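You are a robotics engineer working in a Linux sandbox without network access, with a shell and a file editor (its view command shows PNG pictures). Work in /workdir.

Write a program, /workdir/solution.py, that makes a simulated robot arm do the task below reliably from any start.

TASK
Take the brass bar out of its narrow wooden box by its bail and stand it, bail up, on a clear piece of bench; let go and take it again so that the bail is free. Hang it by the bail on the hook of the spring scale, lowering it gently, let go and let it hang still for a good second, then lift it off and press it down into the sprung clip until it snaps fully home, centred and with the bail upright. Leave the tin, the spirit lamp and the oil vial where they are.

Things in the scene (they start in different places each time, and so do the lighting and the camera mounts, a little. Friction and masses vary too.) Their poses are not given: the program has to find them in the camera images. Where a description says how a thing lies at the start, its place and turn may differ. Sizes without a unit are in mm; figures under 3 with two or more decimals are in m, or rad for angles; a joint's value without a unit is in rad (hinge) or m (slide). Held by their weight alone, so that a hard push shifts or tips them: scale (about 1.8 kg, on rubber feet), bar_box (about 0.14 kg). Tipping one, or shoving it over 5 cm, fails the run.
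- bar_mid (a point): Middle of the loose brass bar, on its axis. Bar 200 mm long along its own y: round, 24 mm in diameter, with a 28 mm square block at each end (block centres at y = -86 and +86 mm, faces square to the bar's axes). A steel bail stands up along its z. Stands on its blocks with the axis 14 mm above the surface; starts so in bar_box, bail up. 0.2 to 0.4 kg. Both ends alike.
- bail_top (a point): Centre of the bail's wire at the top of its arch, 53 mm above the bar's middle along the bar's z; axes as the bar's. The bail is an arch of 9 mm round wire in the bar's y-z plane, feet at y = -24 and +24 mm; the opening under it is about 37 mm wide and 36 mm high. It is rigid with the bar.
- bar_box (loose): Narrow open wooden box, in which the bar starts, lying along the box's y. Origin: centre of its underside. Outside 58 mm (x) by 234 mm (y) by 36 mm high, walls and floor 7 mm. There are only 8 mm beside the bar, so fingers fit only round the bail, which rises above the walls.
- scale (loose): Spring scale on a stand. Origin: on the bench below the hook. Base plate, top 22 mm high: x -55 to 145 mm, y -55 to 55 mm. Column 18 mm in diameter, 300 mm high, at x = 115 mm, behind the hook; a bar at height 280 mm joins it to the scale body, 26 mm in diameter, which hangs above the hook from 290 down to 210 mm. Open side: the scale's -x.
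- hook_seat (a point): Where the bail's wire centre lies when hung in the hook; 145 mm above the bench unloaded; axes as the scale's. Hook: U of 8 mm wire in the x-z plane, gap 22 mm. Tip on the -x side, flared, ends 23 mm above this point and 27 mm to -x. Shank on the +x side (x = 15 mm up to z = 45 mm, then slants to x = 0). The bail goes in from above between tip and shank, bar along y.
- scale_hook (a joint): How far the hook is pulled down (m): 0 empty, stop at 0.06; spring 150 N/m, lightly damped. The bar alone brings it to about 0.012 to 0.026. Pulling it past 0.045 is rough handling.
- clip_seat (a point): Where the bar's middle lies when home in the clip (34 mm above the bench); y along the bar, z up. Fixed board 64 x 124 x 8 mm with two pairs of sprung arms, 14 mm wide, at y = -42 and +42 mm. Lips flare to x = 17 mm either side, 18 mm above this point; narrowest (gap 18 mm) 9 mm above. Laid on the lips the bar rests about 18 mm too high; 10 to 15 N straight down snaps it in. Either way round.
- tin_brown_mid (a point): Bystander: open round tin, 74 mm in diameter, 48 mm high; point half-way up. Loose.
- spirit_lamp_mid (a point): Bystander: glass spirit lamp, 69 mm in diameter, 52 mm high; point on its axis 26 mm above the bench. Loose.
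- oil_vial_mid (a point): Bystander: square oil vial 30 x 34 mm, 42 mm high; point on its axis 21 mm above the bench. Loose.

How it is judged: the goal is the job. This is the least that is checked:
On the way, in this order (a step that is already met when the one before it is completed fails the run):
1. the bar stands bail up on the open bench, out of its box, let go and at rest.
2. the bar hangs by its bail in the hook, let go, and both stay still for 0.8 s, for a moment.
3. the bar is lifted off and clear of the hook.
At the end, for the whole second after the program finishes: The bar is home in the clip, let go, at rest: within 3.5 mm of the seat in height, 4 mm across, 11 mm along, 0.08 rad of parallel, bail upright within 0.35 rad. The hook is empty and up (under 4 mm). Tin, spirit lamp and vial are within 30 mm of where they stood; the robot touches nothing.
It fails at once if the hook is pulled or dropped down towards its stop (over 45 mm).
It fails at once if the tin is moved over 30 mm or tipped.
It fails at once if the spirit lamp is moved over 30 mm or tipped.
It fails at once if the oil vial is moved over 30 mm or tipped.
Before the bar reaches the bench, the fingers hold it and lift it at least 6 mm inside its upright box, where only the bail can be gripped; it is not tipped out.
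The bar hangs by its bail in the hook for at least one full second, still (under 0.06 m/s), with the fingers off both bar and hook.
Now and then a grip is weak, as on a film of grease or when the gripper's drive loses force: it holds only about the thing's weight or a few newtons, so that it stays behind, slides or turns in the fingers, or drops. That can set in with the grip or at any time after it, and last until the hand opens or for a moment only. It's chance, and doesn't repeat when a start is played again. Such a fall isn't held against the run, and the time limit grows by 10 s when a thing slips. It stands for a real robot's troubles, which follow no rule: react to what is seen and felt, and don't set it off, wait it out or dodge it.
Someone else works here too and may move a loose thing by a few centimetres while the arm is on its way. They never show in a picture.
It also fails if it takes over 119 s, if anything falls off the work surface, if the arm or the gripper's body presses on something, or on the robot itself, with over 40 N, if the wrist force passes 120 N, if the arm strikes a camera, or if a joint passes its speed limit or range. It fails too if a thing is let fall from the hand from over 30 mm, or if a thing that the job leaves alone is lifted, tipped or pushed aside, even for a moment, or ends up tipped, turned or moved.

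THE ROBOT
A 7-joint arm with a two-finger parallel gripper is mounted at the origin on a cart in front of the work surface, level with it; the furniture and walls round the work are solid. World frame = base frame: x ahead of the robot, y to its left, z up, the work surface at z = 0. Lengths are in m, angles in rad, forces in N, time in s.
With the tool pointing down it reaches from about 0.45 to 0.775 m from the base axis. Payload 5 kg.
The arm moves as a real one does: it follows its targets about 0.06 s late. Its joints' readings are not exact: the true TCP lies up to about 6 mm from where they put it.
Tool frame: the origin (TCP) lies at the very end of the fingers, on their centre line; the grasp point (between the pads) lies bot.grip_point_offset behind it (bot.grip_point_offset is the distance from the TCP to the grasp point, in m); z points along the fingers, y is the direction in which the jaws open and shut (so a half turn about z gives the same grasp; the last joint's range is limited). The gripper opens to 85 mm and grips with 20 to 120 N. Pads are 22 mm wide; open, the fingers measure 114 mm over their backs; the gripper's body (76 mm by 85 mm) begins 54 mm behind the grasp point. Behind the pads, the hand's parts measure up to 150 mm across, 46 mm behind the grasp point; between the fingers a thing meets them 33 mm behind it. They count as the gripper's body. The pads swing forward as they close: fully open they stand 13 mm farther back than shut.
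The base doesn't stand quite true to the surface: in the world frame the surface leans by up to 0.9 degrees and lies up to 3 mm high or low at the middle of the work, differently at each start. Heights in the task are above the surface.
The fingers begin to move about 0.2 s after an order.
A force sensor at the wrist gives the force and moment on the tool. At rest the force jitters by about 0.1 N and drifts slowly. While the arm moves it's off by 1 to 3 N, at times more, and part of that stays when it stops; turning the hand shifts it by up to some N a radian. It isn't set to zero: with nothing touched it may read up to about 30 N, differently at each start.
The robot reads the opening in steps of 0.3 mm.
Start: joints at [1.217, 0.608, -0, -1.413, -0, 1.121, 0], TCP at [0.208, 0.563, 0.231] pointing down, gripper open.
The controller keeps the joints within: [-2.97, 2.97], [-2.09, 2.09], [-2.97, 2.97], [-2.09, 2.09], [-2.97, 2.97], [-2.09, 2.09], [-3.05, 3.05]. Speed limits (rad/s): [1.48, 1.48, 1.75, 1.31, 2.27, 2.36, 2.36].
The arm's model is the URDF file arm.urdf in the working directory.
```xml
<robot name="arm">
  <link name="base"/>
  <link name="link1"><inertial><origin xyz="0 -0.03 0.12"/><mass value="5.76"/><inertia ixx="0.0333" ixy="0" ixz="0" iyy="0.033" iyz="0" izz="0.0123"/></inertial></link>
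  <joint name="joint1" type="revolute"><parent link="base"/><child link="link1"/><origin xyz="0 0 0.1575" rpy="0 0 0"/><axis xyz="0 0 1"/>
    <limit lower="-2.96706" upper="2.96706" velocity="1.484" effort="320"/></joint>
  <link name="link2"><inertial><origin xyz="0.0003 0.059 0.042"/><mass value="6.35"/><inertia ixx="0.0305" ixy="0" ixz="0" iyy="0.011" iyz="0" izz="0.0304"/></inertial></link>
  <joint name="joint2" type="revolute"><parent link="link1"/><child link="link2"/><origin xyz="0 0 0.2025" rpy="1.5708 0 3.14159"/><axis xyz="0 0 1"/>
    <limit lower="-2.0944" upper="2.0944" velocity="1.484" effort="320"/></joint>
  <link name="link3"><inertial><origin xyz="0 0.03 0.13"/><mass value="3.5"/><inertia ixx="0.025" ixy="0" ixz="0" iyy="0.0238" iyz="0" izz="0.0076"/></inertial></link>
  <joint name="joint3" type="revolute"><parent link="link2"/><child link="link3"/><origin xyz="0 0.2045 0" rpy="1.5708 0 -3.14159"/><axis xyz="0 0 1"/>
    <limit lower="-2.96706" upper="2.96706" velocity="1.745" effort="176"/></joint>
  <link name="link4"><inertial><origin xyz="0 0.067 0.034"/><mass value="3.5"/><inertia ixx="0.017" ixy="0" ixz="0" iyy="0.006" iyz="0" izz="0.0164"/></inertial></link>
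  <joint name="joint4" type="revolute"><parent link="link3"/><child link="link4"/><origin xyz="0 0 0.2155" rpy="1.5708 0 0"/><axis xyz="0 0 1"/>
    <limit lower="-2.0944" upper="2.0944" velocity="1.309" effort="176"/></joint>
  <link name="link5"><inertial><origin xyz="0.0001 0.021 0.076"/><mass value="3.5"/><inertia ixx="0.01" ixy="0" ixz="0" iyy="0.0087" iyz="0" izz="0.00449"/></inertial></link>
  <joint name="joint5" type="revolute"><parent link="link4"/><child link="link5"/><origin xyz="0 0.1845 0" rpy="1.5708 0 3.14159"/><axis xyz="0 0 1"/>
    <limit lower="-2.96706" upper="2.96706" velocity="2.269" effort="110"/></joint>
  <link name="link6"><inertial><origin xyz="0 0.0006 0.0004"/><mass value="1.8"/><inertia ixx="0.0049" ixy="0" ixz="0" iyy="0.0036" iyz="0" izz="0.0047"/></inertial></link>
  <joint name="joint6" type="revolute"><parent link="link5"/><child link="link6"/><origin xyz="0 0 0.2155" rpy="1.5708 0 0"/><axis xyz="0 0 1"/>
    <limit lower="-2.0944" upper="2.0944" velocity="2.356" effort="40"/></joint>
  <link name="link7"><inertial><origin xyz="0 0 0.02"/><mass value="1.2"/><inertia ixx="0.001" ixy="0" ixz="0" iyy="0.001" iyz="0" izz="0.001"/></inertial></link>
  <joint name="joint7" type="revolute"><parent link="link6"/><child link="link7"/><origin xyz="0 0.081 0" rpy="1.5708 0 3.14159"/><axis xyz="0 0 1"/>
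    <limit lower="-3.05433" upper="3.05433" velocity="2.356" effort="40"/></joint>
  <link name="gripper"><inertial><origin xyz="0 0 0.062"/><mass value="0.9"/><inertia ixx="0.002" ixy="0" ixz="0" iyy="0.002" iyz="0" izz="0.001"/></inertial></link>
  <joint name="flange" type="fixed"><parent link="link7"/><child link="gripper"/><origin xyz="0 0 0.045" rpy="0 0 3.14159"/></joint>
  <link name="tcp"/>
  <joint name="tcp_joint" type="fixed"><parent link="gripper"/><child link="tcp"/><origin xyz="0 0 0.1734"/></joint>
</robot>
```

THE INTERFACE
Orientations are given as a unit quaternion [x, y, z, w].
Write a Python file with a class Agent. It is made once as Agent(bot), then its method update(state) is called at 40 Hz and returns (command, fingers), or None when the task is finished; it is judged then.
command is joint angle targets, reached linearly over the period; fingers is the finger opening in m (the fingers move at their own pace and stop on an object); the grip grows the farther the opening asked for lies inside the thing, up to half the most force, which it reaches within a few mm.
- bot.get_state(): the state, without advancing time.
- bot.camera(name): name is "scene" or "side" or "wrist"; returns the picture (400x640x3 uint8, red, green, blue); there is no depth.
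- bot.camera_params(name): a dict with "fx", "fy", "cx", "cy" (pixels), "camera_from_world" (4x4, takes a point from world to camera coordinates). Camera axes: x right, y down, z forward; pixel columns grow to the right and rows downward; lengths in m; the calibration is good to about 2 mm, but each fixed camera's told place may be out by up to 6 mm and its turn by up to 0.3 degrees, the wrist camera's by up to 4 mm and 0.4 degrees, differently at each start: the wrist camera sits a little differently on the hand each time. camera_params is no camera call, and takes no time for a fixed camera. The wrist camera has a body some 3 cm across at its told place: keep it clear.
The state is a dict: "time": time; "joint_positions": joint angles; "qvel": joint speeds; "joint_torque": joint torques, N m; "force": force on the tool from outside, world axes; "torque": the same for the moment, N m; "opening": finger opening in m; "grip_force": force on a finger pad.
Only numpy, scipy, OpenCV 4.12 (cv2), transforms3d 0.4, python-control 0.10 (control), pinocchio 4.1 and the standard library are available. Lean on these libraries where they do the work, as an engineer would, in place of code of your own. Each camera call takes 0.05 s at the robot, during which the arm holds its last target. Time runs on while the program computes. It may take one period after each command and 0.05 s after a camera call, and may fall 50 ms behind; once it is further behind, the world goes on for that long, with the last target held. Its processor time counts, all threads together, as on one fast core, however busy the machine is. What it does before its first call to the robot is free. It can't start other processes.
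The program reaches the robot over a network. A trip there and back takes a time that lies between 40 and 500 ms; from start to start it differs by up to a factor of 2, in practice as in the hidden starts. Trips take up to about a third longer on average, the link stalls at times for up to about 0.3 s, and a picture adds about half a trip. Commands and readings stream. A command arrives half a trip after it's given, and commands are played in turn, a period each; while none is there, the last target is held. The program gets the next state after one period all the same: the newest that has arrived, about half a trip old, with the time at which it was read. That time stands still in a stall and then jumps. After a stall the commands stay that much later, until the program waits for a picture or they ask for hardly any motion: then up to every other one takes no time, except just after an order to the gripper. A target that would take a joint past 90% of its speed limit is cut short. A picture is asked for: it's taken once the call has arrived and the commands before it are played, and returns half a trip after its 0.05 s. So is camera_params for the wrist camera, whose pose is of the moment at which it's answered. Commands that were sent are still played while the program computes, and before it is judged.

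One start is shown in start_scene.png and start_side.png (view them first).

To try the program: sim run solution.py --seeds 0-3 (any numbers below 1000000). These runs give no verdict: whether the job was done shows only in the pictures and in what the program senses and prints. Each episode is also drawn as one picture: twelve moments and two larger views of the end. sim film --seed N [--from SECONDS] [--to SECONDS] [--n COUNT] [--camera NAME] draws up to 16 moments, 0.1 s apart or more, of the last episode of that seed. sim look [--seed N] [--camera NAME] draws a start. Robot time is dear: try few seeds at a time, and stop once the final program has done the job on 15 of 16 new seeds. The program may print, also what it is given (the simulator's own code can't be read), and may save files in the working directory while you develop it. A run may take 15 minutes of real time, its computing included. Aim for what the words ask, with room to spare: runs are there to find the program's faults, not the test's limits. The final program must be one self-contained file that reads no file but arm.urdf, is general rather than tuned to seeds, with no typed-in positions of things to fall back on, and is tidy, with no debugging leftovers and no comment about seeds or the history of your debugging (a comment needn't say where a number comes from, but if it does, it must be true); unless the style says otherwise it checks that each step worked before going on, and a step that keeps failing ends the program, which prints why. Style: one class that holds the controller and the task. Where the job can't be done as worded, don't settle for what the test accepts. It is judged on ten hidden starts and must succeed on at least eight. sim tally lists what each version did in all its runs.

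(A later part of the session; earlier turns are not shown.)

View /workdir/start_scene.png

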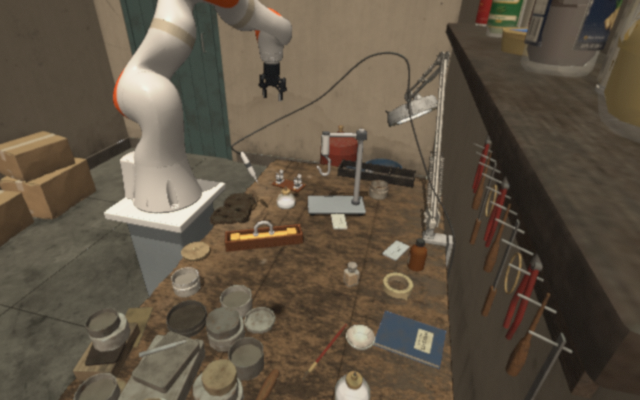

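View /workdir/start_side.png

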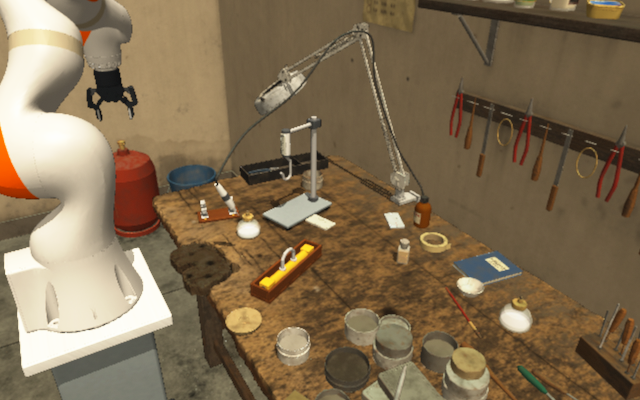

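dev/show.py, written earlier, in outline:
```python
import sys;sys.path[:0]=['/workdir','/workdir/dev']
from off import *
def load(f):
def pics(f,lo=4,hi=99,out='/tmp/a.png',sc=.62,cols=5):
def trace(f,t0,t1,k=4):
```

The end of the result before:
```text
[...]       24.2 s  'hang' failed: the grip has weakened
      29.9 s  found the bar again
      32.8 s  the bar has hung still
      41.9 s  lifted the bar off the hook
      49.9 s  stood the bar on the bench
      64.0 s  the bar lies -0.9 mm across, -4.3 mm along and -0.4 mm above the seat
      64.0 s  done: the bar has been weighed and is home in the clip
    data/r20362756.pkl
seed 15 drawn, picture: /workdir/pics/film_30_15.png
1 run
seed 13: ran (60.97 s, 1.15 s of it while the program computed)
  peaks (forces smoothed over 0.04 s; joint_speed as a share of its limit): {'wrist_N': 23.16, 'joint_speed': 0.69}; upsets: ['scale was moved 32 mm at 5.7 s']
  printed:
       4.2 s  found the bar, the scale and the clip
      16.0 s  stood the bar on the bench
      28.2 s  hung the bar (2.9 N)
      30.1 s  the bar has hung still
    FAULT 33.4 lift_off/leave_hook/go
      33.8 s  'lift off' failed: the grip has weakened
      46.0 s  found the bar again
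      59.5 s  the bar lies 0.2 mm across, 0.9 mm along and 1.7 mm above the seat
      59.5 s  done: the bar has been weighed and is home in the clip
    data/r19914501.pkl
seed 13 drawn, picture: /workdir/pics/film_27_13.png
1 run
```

```bash
cd /workdir && sed -n 776,842p solution.py; sed -n 1096,1300p solution.py; cat dev/wrap.py; cat dev/off.py | head -40; cat dev/fallen.py
```

```bash
cd /workdir && python dev/show.py pics r20669511 20 40; python - <<'E'
import sys;sys.path[:0]=['/workdir','/workdir/dev']
from show import *
d=pickle.load(open('data/r20669511.pkl','rb'))
for st,q,g,w,kind in d['L'][::12]:
    if st['time']>46: 
        T=fk(q);print('%.1f'%st['time'],np.round(q,2),np.round(T[:3,3],3),round(norm(apply(T,solution.WRIST)-solution.SHOULDER),3),w)
E
```

```text
        return np.linspace(a, b, 2 + int(np.abs(b - a).max() / 0.05))

    def plan_joints(self, q):
        speed = FREE_SPEED if self.held is None else CARRY_SPEED
        self.route += [(p, speed) for p in self.between(self.route_end(), q)[1:]]

    def plan_line(self, tool, speed, must=True):
        """Adds a straight move to the route; unless it `must`, only as far as the arm reaches."""
        q = self.route_end()
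        start = self.fk(q)
        shift, turn = gap(start, tool)
        for share in np.linspace(0, 1, 2 + int(shift / 0.008 + turn / 0.05))[1:]:
            q = self.ik(pin.SE3.Interpolate(pin.SE3(start), pin.SE3(tool), share).homogeneous, q)
            if q is None:
                if must:
                    raise RuntimeError("a straight move leaves the arm's reach")
                return
            self.route.append((q, speed))

    def plan_travel(self, tool):
        """Adds the quickest clear way to the route, through up to two points on the way."""
        start, goal = self.route_end(), self.ik(tool)
        if goal is None:
            raise RuntimeError("a pose is out of reach")
        needed = min(0.02, self.clearance([start, goal]) - 0.004)
        nodes, checked = [start, goal], {}

        def free(i, j):
            if (i, j) not in checked:
                checked[i, j] = self.clearance(self.between(nodes[i], nodes[j])) > needed
            return checked[i, j]

        if free(0, 1):
            self.plan_joints(goal)
            return
        ends = [self.fk(start), tool]
        vias = [raised(end, height) for end in ends for height in (0.04, 0.12)]
        front = azimuth(self.scale[:3, 3])
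        for bearing, height, turn in itertools.product((front - 0.3, front, front + 0.3), (0.16, 0.28, 0.45), (-1.5, 0, 1.5)):
            vias.append(hand_pose((0.43 * np.cos(bearing), 0.43 * np.sin(bearing), height), bearing + turn))
        vias += [raised(end, 0.44 - end[2, 3]) for end in ends]
        nodes += [q for q in map(self.ik, vias) if q is not None]
        points = np.array([self.fk(q)[:3, 3] for q in nodes])
        joints = np.array(nodes) / JOINT_SPEED
        times = np.maximum(cdist(joints, joints, "chebyshev"), cdist(points, points) / CARRY_SPEED)
        ways = [(0, *way, 1) for n in (1, 2) for way in itertools.permutations(range(2, len(nodes)), n)]
        for way in sorted(ways, key=lambda w: times[w[:-1], w[1:]].sum() + 0.1 * len(w)):
            legs = list(zip(way, way[1:]))
            if all(free(*leg) for leg in [legs[0], legs[-1]] + legs[1:-1]):
                for i in way[1:]:
                    self.plan_joints(nodes[i])
                return
        raise RuntimeError("there is no clear way")

    def go(self, force_limit=BUMP):
        """Follows the route with rounded corners; brakes if the bar is lost or something is hit."""
        if not self.route:
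            return
        path = np.array([self.q] + [q for q, _ in self.route])
        speeds = np.array([speed for _, speed in self.route])
        self.route = []
        points = np.array([self.fk(q)[:3, 3] for q in path])
        spans = np.maximum(np.max(np.abs(np.diff(path, axis=0)) / JOINT_SPEED, axis=1),
                           norm(np.diff(points, axis=0), axis=1) / speeds)
        times = np.r_[0, np.cumsum(spans + 1e-6)]
        window = np.hanning(int(np.clip(9 + 6 * times[-1], 9, 18)))
        ticks = np.arange(2 - len(window), times[-1] / PERIOD + len(window) + 1) * PERIOD
    def see_scale(self, view):
        """Measures the unloaded scale anew; returns how far it is from where it was thought to be."""
        before = self.scale
        guesses = [before, self.match(SCALE_PATCH, [view], before, within=0.07)]
        self.scale = self.best_fit("scale", SCALE, guesses, [view], (0.01, 0.01, 0.005, 0.01, 0.01, 0.1), 0.45)
        self.note_plate()
        self.note_bench(self.scale[:3, 3])
        return gap(before, self.scale)[0]

    def hook_stretch(self, view, expected):
        spread = (0.001, 0.001, 0.01, 0.002, 0.002, 0.002)
        hook = self.best_fit("hook", HOOK, [self.scale, raised(self.scale, -expected)], [view], spread, 0.3)
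        return self.scale[2, 3] - hook[2, 3]

    def calibrate_mount(self, views):
        """The camera's place on the hand follows from where it sees the finger pads."""
        y, z = views[-1].opening / MM / 2, -14
        pads = made_of(RUBBER, [box((-11, 11), (s * y, s * (y + 1.5)), (z - 37, z)) for s in (-1, 1)])
        in_hand = [SimpleNamespace(**{**vars(view), "tool": frame(), "opening": None}) for view in views]
        shift, share, _ = self.fit(pads, frame(), in_hand, (0.004,) * 3 + (0.001,) * 3, (14, 10, 6, 3, 2, 2))
        if share < 0.4:
            raise RuntimeError("the finger pads cannot be made out")
        self.mount = inv(shift) @ self.mount

    def project(self, view, points):
        """Pixels and depths of points in the world."""
        p = apply(inv(view.tool @ self.mount), points)
        return p[..., :2] / np.maximum(p[..., 2:], 1e-3) * self.focal + self.centre, p[..., 2]

    def draw(self, view, parts, pose, labels):
        """Paints a model's materials into `labels`; returns (material, corners, pixels) of each outline."""
        outlines = []
        to_camera = inv(view.tool @ self.mount) @ pose
        for material, solid in parts:
            p = apply(to_camera, solid)
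            if p[:, 2].min() > 0.01:
                pixels = p[:, :2] / p[:, 2:] * self.focal + self.centre
                hull = cv2.convexHull(pixels.astype(np.float32), returnPoints=False).ravel()
                cv2.fillConvexPoly(labels, np.rint(pixels[hull] * 16).astype(np.int32), material, shift=4)
                outlines.append((material, solid[hull], pixels[hull]))
        return outlines

    def covered(self, view):
        """The pixels hidden by the hand and by the things listed in the view."""
        mask = np.zeros(view.rgb.shape[:2], np.uint8)
        for parts, pose in view.cover:
            self.draw(view, parts, pose, mask)
        if view.opening is not None:
            y, z = view.opening / MM / 2, -13 * (view.opening / 0.085) ** 2
            hand = [box((-15, 15), (-45, 45), (-95, -72))]
            for s in (-1, 1):
                hand += [box((-12, 12), (s * y, s * (y + 15)), (z - 45, z)),
                         np.vstack([box((-14, 14), (s * y, s * (y + 28)), (z - 42,)), box((-18, 18), (s * 12, s * 64), (-80,))])]
            self.draw(view, made_of(VAGUE, hand), view.tool, mask)
        return cv2.dilate(mask, np.ones((7, 7), np.uint8)) > 0

    def from_above(self, view, image, height, xs=MAP_X, ys=MAP_Y):
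        """An image laid out on a level plane, and which of its cells the view can see."""
        x, y = np.meshgrid(xs, ys, indexing="ij")
        pixels = self.project(view, np.dstack([x, y, np.full_like(x, height)]))[0].astype(np.float32)
        visible = cv2.remap((~self.covered(view)).astype(np.uint8), pixels, None, cv2.INTER_NEAREST) > 0
        return cv2.remap(image, pixels, None, cv2.INTER_LINEAR, borderMode=cv2.BORDER_REPLICATE), visible

    def match(self, patch, views, pose, within=None):
        """Slides and turns `pose` over the bench to where its patch of colour is; anywhere, or near by."""
        material, size, middle = patch
        middle = apply(pose, middle)
        xs, ys, turns = MAP_X, MAP_Y, np.arange(-np.pi / 2, np.pi / 2, 0.08)
        if within:
            xs, ys = (np.arange(m - within - 0.13, m + within + 0.13, CELL) for m in middle[:2])
            turns = turns[np.abs(turns) < 0.5]
        laid = [self.from_above(view, view.likeness[material], middle[2], xs, ys) for view in views]
        evidence = sum((2 * like - 1) * seen for like, seen in laid) / np.maximum(sum(seen for _, seen in laid), 1)
        evidence = evidence.astype(np.float32)
        cells = np.dstack(np.mgrid[-33:34, -33:34]) * CELL
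        best = []
        for turn in turns:
            axes = frame(rotvec=(yaw_of(pose) + turn) * UP)[:2, :2]
            outside = (np.abs(cells @ axes) - np.array(size) / 2).max(axis=2)
            inner, ring = outside < 0, (outside > 0) & (outside < 0.014)
            score = cv2.matchTemplate(evidence, (inner / inner.sum() - ring / ring.sum()).astype(np.float32), cv2.TM_CCORR)
            i, j = np.unravel_index(score.argmax(), score.shape)
            best.append((score[i, j], turn, xs[i + 33], ys[j + 33]))
        _, turn, x, y = max(best)
        return frame((x, y, middle[2]), turn * UP) @ frame(-middle) @ pose

    def best_fit(self, name, parts, guesses, views, spread, least):
        """The best supported fit; at least the share `least` of its outline has to lie on edges."""
        fits = [self.fit(parts, guess, views, spread) for guess in guesses]
        pose, share, _ = max(fits, key=lambda fit: (2 * fit[1] - 0.6) * fit[2])
        if share < least:
            raise RuntimeError(f"the {name} cannot be made out")
        return pose

    def fit(self, parts, guess, views, spread, reaches=(12, 7, 4, 2, 2)):
        """Fits a model's outline to the edges in the views (robust Gauss-Newton).

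        `spread` is how far the pose may be from the guess, along and about its own axes. A
        seventh unknown lets the whole outline swell, as bright things do in a picture.
        Returns the pose, the share of the outline that lies on edges, and its number of points.
        """
        pose = guess
        prior = 1 / np.r_[spread, 0.15] ** 2
        covers = [self.covered(view) for view in views]
        for reach in reaches:
            rows = [np.zeros((0, 9))]
            for view, covered in zip(views, covers):
                points, pixels, normals, materials = self.outline(view, parts, pose, covered)
                if len(points):
                    to_camera = inv(view.tool @ self.mount) @ pose
                    p = apply(to_camera, points)
                    n = normals * self.focal / p[:, 2:]
                    n = np.c_[n, -np.sum(n * p[:, :2], axis=1) / p[:, 2]] @ to_camera[:3, :3]
                    rows.append(np.column_stack([n, np.cross(points, n), np.ones(len(n)),
                                                 *self.edges(view, pixels, normals, materials, reach)]))
            rows = np.vstack(rows)
            J, miss, sharpness = rows[:, :7], rows[:, 7], rows[:, 8]
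            moved = np.r_[pin.log6(inv(guess) @ pose).vector, 0]
            step = np.zeros(7)
            for tolerance in reach * np.array([1.0, 0.5, 0.3, 0.3]):
                weighted = J.T * (0.3 * sharpness / (1 + ((miss - J @ step) / tolerance) ** 2) ** 2)
                step = np.linalg.solve(weighted @ J + np.diag(prior), weighted @ miss - prior * moved)
            pose = pose @ pin.exp6(step[:6]).homogeneous
        matched = (np.abs(miss - J @ step) < 1.2) & (sharpness > 0.3)
        return pose, matched.sum() / max(len(matched), 40), len(matched)

    def outline(self, view, parts, pose, covered):
        """Points on the visible outline: in the model, in the picture, outward normal, material."""
        labels = np.zeros(covered.shape, np.uint8)
        rows = [np.zeros((0, 8))]
        for material, corners, pixels in self.draw(view, parts, pose, labels):
            if material != VAGUE:
                ring = np.c_[corners, pixels]
                sides = np.vstack([ring[1:], ring[:1]]) - ring
                lengths = norm(sides[:, 3:], axis=1) + 1e-9
                ends = np.cumsum(lengths)
                at = np.arange(1.0, ends[-1], max(3.0, ends[-1] / 200))
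                i = np.searchsorted(ends, at)
                points = ring[i] + sides[i] * (1 - (ends[i] - at) / lengths[i])[:, None]
                rows.append(np.c_[points, sides[i, 4] / lengths[i], -sides[i, 3] / lengths[i], np.full(len(i), material)])
        rows = np.vstack(rows)
        rows[:, 3:5] = self.project(view, apply(pose, rows[:, :3]))[0]
        rows = rows[np.all((rows[:, 3:5] > 5) & (rows[:, 3:5] < np.array(labels.shape[::-1]) - 6), axis=1)]
        labels[covered] = VAGUE
        inner, outer = (labels[tuple(np.rint(rows[:, 3:5] + d * rows[:, 5:7]).astype(int).T[::-1])] for d in (-2, 2))
        rows = rows[(inner == rows[:, 7]) & (outer != rows[:, 7]) & (outer != VAGUE)]
        return rows[:, :3], rows[:, 3:5], rows[:, 5:7], rows[:, 7].astype(int)

    def edges(self, view, pixels, normals, materials, reach):
        """How many pixels along its normal each outline point's material ends, and how sharply."""
        offsets = np.arange(-reach - 3, reach + 3.1, 0.5)
        grid = (pixels[:, None] + offsets[:, None] * normals[:, None]).astype(np.float32)

        def sample(image, at):
            return cv2.remap(image, at, None, cv2.INTER_LINEAR, borderMode=cv2.BORDER_REPLICATE)

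        like = np.zeros(grid.shape[:2], np.float32)
        for material in set(materials):
            like[materials == material] = sample(view.likeness[material], grid[materials == material])
        inside, outside = (like[:, :-12] + like[:, 2:-10]) / 2, (like[:, 12:] + like[:, 10:-2]) / 2
        # Close to the right place, an edge between two greys counts as well.
        change = np.maximum(inside - outside, 0.15 * inside if reach < 4 else 0)
        rgb = sample(view.rgb, grid)
        slope = norm(rgb[:, 2:] - rgb[:, :-2], axis=2)
        before, here, after = slope[:, 4:-6], slope[:, 5:-5], slope[:, 6:-4]
        strength = np.sqrt(here) * change * ((here >= before) & (here >= after) & (here > 6))
        offsets = offsets[6:-6]
        best = np.arange(len(grid)), np.argmax(strength * np.exp(-0.5 * (offsets / reach) ** 2), axis=1)
        bend = np.maximum(2 * here[best] - before[best] - after[best], 1e-3)
        peak = np.clip(0.5 * (after[best] - before[best]) / bend, -0.5, 0.5)
        return offsets[best[1]] + 0.5 * peak, ramp(strength[best], 0.2, 2.5)
_Base=Agent
class Agent(_Base):
    FAULT=None
    def __init__(s,bot):
        s.L=[];s.S=[];s.FITS=[];s.EV=[];super().__init__(bot);s.mount0=s.mount.copy()
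    def make_view(s,image,tool,opening):
        v=super().make_view(image,tool,opening);v.idx=len(s.S);s.S.append(dict(im=image,tool=tool,opening=opening,t=s.state['time'],st=s.state,q=s.q.copy()));return v
    def best_fit(s,name,parts,guesses,views,spread,least):
        return super().best_fit(name,parts,guesses,views,spread,least)
    def fit(s,parts,guess,views,spread,*k):
        r=super().fit(parts,guess,views,spread,*k)
        n={id(BAR):'BAR',id(SCALE):'SCALE',id(CLIP):'CLIP',id(HOOK):'HOOK'}.get(id(parts),'other')
        s.FITS.append(dict(n=n,guess=guess,pose=r[0],score=r[1],views=[v.idx for v in views],spread=spread,held=s.held));return r
    def say(s,t):
        s.EV.append((s.state['time'],t));super().say(t)
    def where(s):
        g=s.task;n=[]
        while g is not None and hasattr(g,'gi_code'): n.append(g.gi_code.co_name);g=g.gi_yieldfrom
        return '/'.join(n[1:])
    def dump(s):
        import pickle,time
        n=f'data/r{int(time.time()*1000)%100000000}.pkl';print(n)
        pickle.dump(dict(L=s.L,S=s.S,F=s.FITS,EV=s.EV,mount=s.mount,mount0=s.mount0,focal=s.focal,centre=s.centre,obs=s.obstacles,scale=s.scale,clip=s.clip,bench=s.bench_samples),open(n,'wb'))
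    def update(s,st):
        try: r=super().update(st)
        except Exception:
            import traceback;traceback.print_exc();r=None
        w=s.where();s.L.append((st,s.q.copy(),s.opening,w,s.grip.kind if s.held is not None else None))
        if r is None or st['time']>127: s.dump();return None
        if s.FAULT: r=s.FAULT(r,w,st)
        return r
import sys;sys.path[:0]=['/workdir','/workdir/dev']
from common import pickle,glob,save,fk
from solution import *
import solution,time
np.set_printoptions(precision=4,suppress=True,linewidth=170)
class Bot:
    def __init__(s,st,p): s.st=st;s.p=p
    def get_state(s): return s.st
    def camera_params(s,n): return s.p
def overlay(a,view,parts,pose,f=1,im=None):
    if im is None: im=cv2.resize(view.rgb.astype('u1'),None,fx=f,fy=f,interpolation=cv2.INTER_CUBIC)
    pts,px,n,m=a.outline(view,parts,pose,a.covered(view))
    if len(pts):
        miss,cl=a.edges(view,px,n,m,2)
        for p,d,k in zip(px,miss,cl): cv2.circle(im,tuple(np.rint((p+.5)*f-.5).astype(int).tolist()),int(f>1),(0,200,0) if abs(d)<1.2 and k>.3 else (255,0,0),-1)
    return im
def mapim(a,spots=()):
    im=np.zeros(a.obstacles.shape[1:]+(3,),'u1')
    for k in range(5): im[a.obstacles[k]]=60+45*k
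    for T,c in spots: im[a.footprint(T,(-.014,.014),(-.1,.1))]=c
    return cv2.resize(im[::-1,::-1],None,fx=2,fy=2,interpolation=cv2.INTER_NEAREST)
def surveyed(f):
    S,L=pickle.load(open(f,'rb'));a=Agent(Bot(S[0]['st'],S[0]['p']));sv=[s for s in S if s['name']=='sv'];V=[]
    def look():
        s=sv.pop(0);a.route=[];a.q=s['q'];yield
        V.append(a.make_view(s['im'],a.fk(s['q']),s['st']['opening']));return V[-1]
    a.look=look;fit=a.fit
    def fit2(*k):
        r=fit(*k);print('%.2f'%r[1],end=' ');return r
    a.fit=fit2
    t=time.process_time();list(a.survey());print('cpu',time.process_time()-t);a.fit=fit
    return a,V
if __name__=='__main__':
  cv2.setNumThreads(0);o=[]
  for f in ['data/first.pkl']+sorted(glob.glob('data/s*')):
    a,V=surveyed(f);print(a.bar[:3,3],a.scale[:3,3],azimuth(a.scale[:3,0]),a.clip[:3,3],a.bench_slope)
    g=a.choose_grip('bail');a.q=a.ik(a.bar@g.tool);a.grip=g;a.held=inv(g.tool)
    t=time.process_time();s1=a.choose_spot();print('spot',time.process_time()-t)
    a.bar=s1;a.grip=g=a.choose_grip('block');a.q=a.ik(s1@g.tool);a.held=inv(g.tool);sd=a.choose_side();a.q=a.ik(a.hook_pose(sd,*HOOK_WAY[0]));print(a.q);a.bar=a.fk(a.q)@a.held;a.weighed=True;s2=a.choose_spot()
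    im=overlay(a,V[2],BAR,a.bar);overlay(a,V[2],CLIP,a.clip,im=im)
import sys;sys.path.insert(0,'dev')
from show import *
rng=np.random.default_rng(0);C=Counter();o=[]
for f in sorted(glob.glob('data/r*.pkl'))[5::2]:
    a,d=load(f);a.obstacles=d['obs'];a.update_distances();a.scale=d['scale'];a.clip=d['clip'];a.bench_samples=[np.zeros(3)];a.stood=True
    P=[a.fk(l[1])@inv(GRIPS[l[4]][0].tool) for l in d['L'] if l[4] and l[4]!='legs' and 'go' in l[3]];bad=[];good=[]
    for k in range(30):
        p=P[rng.integers(len(P))];xy=p[:2,3]+rng.normal(0,.02,2);roll=rng.choice([0,1.57,-1.57])
        a.bar=frame((*xy,.014),(yaw_of(p)+rng.normal(0,.2))*UP)@frame(rotvec=(0,roll,0))
        b=a.placed(a.bar,BAR_BALLS);tag='bench'
        if a.map_distance(b[:,:3]).min()<.008:
            x,y,_=apply(inv(a.scale),a.bar[:3,3])
            if -.05<x<.08 and abs(y)<.04: a.bar[2,3]=.034;tag='plate'
            else: continue
        a.weighed=bool(k%2);a.q=a.ik(a.overview(azimuth(xy)));a.held=None;a.route=[]
        kind=next(((kd,g) for kd in('bail','legs','block','other block') for g in a.usable_grips(kd) if a.find_spot(g) is not None),None)
        r='none'
        if kind:
            r=kind[0];g=kind[1];a.opening=g.opening
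            try:
                a.plan_travel(backed(a.bar@g.tool,.09));a.plan_line(a.bar@g.tool,.1);a.q=a.route[-1][0];a.route=[];a.grip=g;a.held=inv(g.tool);a.plan_lift();r+='!'*int(a.scale_room(a.balls([q for q,_ in a.route],g.width,a.held)).min()<0)
                a.plan_travel(raised(a.choose_spot(),.101)@g.tool)
            except RuntimeError as e: r+=' '+str(e)
        C[tag,'up' if roll==0 else 'side',r]+=1
        (bad if r=='none' or len(r)>13 or '!' in r else good).append(a.bar)
    o.append(mapim(a,[(b,(0,120,0)) for b in good]+[(b,(255,0,0)) for b in bad]))
for k in sorted(C):print(k,C[k])
o+=[o[0]*0]*(-len(o)%3)
save('/tmp/a.png',np.vstack([np.hstack(o[i:i+3]) for i in range(0,len(o),3)]))
```

```text
20 41.6 BAR 0.84 2 [602.7  80.5  70.9] d [ 0.  -0.5 -0.2] [-0.5 -0.1 -0.2]
21 42.1 BAR 0.85 2 [602.8  80.1  70.4] d [-0.   0.4 -0.6] [0.2 0.  0.2]
22 44.7 BAR 0.87 1 [602.2  81.5 100.8] d [ 0.   0.1 -0.1] [-0.3  0.1  0.1]
22 44.7 SCALE 0.93 2 [603.   80.8   1.9] d [ 0.1 -0.8 -0. ] [-0.  0.  0.]
23 47.4 BAR 0.89 1 [493.5  66.8 129.5] d [-0.2  0.  -0.8] [ 0.6  0.1 -0.1]
23 47.4 HOOK 0.51 2 [603.2  81.    3.6] d [0.2 0.1 1.7] [-0.  0. -0.]
24 48.5 BAR 0.92 1 [472.2  72.  117.2] d [-0.   0.   0.3] [-0.7  0.1  0.2]
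25 49.7 BAR 0.97 1 [440.1 232.2 115.4] d [ 0.  -0.2 -0.4] [-0.5 -0.1 -0.1]
26 52.4 BAR 0.96 1 [663.8 -71.6 116.3] d [-0.1 -0.2 -1. ] [-0.1  0.   0. ]
27 52.7 BAR 0.96 1 [663.8 -71.6 115.9] d [ 0.  -0.1 -0.4] [-0.1 -0.  -0. ]
28 53.4 BAR 0.97 1 [663.7 -71.6 115.7] d [ 0.  -0.  -0.2] [-0.4 -0.1  0. ]
29 53.7 BAR 0.97 1 [663.8 -71.6 116.3] d [-0.   0.1  0.6] [0.7 0.1 0. ]
30 54.4 BAR 0.96 1 [663.8 -71.6 116. ] d [-0.  -0.  -0.2] [-0.2 -0.  -0. ]
31 54.7 BAR 0.97 1 [663.8 -71.6 116.1] d [0. 0. 0.] [ 0. -0.  0.]
32 55.4 BAR 0.97 1 [663.8 -71.6 116.1] d [ 0. -0. -0.] [-0.1 -0.  -0. ]
33 55.7 BAR 0.96 1 [663.8 -71.6 116. ] d [-0.  -0.  -0.1] [0. 0. 0.]
34 56.4 BAR 0.97 1 [663.8 -71.7 116.1] d [0.  0.  0.1] [-0.1 -0.   0. ]
46.1 [ 0.49  0.94  0.   -1.26 -0.4   1.41  2.02] [0.533 0.156 0.126] 0.663 lift_off/leave_hook/go
46.4 [ 0.5   0.92  0.   -1.28 -0.4   1.4   2.03] [0.526 0.155 0.126] 0.657 lift_off/leave_hook/go
46.7 [ 0.51  0.88  0.   -1.37 -0.4   1.36  2.06] [0.502 0.152 0.126] 0.634 lift_off/leave_hook/check_hold/go
47.0 [ 0.52  0.85  0.   -1.44 -0.39  1.33  2.08] [0.482 0.15  0.126] 0.615 lift_off/leave_hook/check_hold/go
47.8 [ 0.56  0.78  0.   -1.58 -0.47  1.19  2.18] [0.473 0.148 0.121] 0.578 lift_off/put_down/check_hold/go
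48.0 [ 0.62  0.67  0.   -1.8  -0.6   0.96  2.36] [0.451 0.153 0.114] 0.509 lift_off/put_down/check_hold/go
48.8 [ 0.65  0.68  0.   -1.8  -0.6   0.96  2.36] [0.448 0.164 0.114] 0.51 lift_off/put_down/check_hold/go
49.1 [ 0.84  0.71  0.   -1.73 -0.58  1.    2.36] [0.419 0.262 0.113] 0.532 lift_off/put_down/check_hold/go
49.4 [ 0.93  0.73  0.   -1.7  -0.57  1.02  2.35] [0.398 0.304 0.112] 0.541 lift_off/put_down/check_hold/go
50.1 [ 0.87  0.69  0.   -1.71 -0.53  1.02  2.29] [0.406 0.284 0.125] 0.537 lift_off/put_down/check_hold/go
50.4 [ 0.62  0.52  0.   -1.77 -0.35  1.04  2.03] [0.428 0.2   0.178] 0.519 lift_off/put_down/check_hold/go
50.7 [ 0.34  0.33  0.   -1.84 -0.15  1.05  1.72] [0.433 0.113 0.237] 0.498 lift_off/put_down/check_hold/go
51.0 [ 0.13  0.22  0.   -1.89 -0.09  1.    1.49] [0.444 0.033 0.264] 0.48 lift_off/put_down/check_hold/go
51.3 [ 0.08  0.32  0.   -1.93 -0.41  0.74  1.45] [ 0.505 -0.041  0.223] 0.468 lift_off/put_down/check_hold/go
51.6 [ 0.02  0.47  0.   -1.98 -0.85  0.38  1.4 ] [ 0.57  -0.074  0.167] 0.451 lift_off/put_down/check_hold/go
51.9 [-0.03  0.57  0.   -2.01 -1.15  0.13  1.36] [ 0.583 -0.051  0.115] 0.44 lift_off/put_down/check_hold/go
52.9 [-0.03  0.57  0.   -2.01 -1.16  0.13  1.36] [ 0.583 -0.05   0.114] 0.44 recover/get_rid_of_bar/put_down/check_hold/go
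53.8 [-0.03  0.57  0.   -2.01 -1.16  0.13  1.36] [ 0.583 -0.05   0.114] 0.44 recover/get_rid_of_bar/put_down/check_hold/go
54.4 [-0.03  0.57  0.   -2.01 -1.16  0.13  1.36] [ 0.583 -0.05   0.114] 0.44 recover/get_rid_of_bar/put_down/check_hold/go
55.4 [-0.03  0.57  0.   -2.01 -1.16  0.13  1.36] [ 0.583 -0.05   0.114] 0.44 recover/look
56.1 [-0.03  0.57  0.   -2.01 -1.16  0.13  1.36] [ 0.583 -0.05   0.114] 0.44
```

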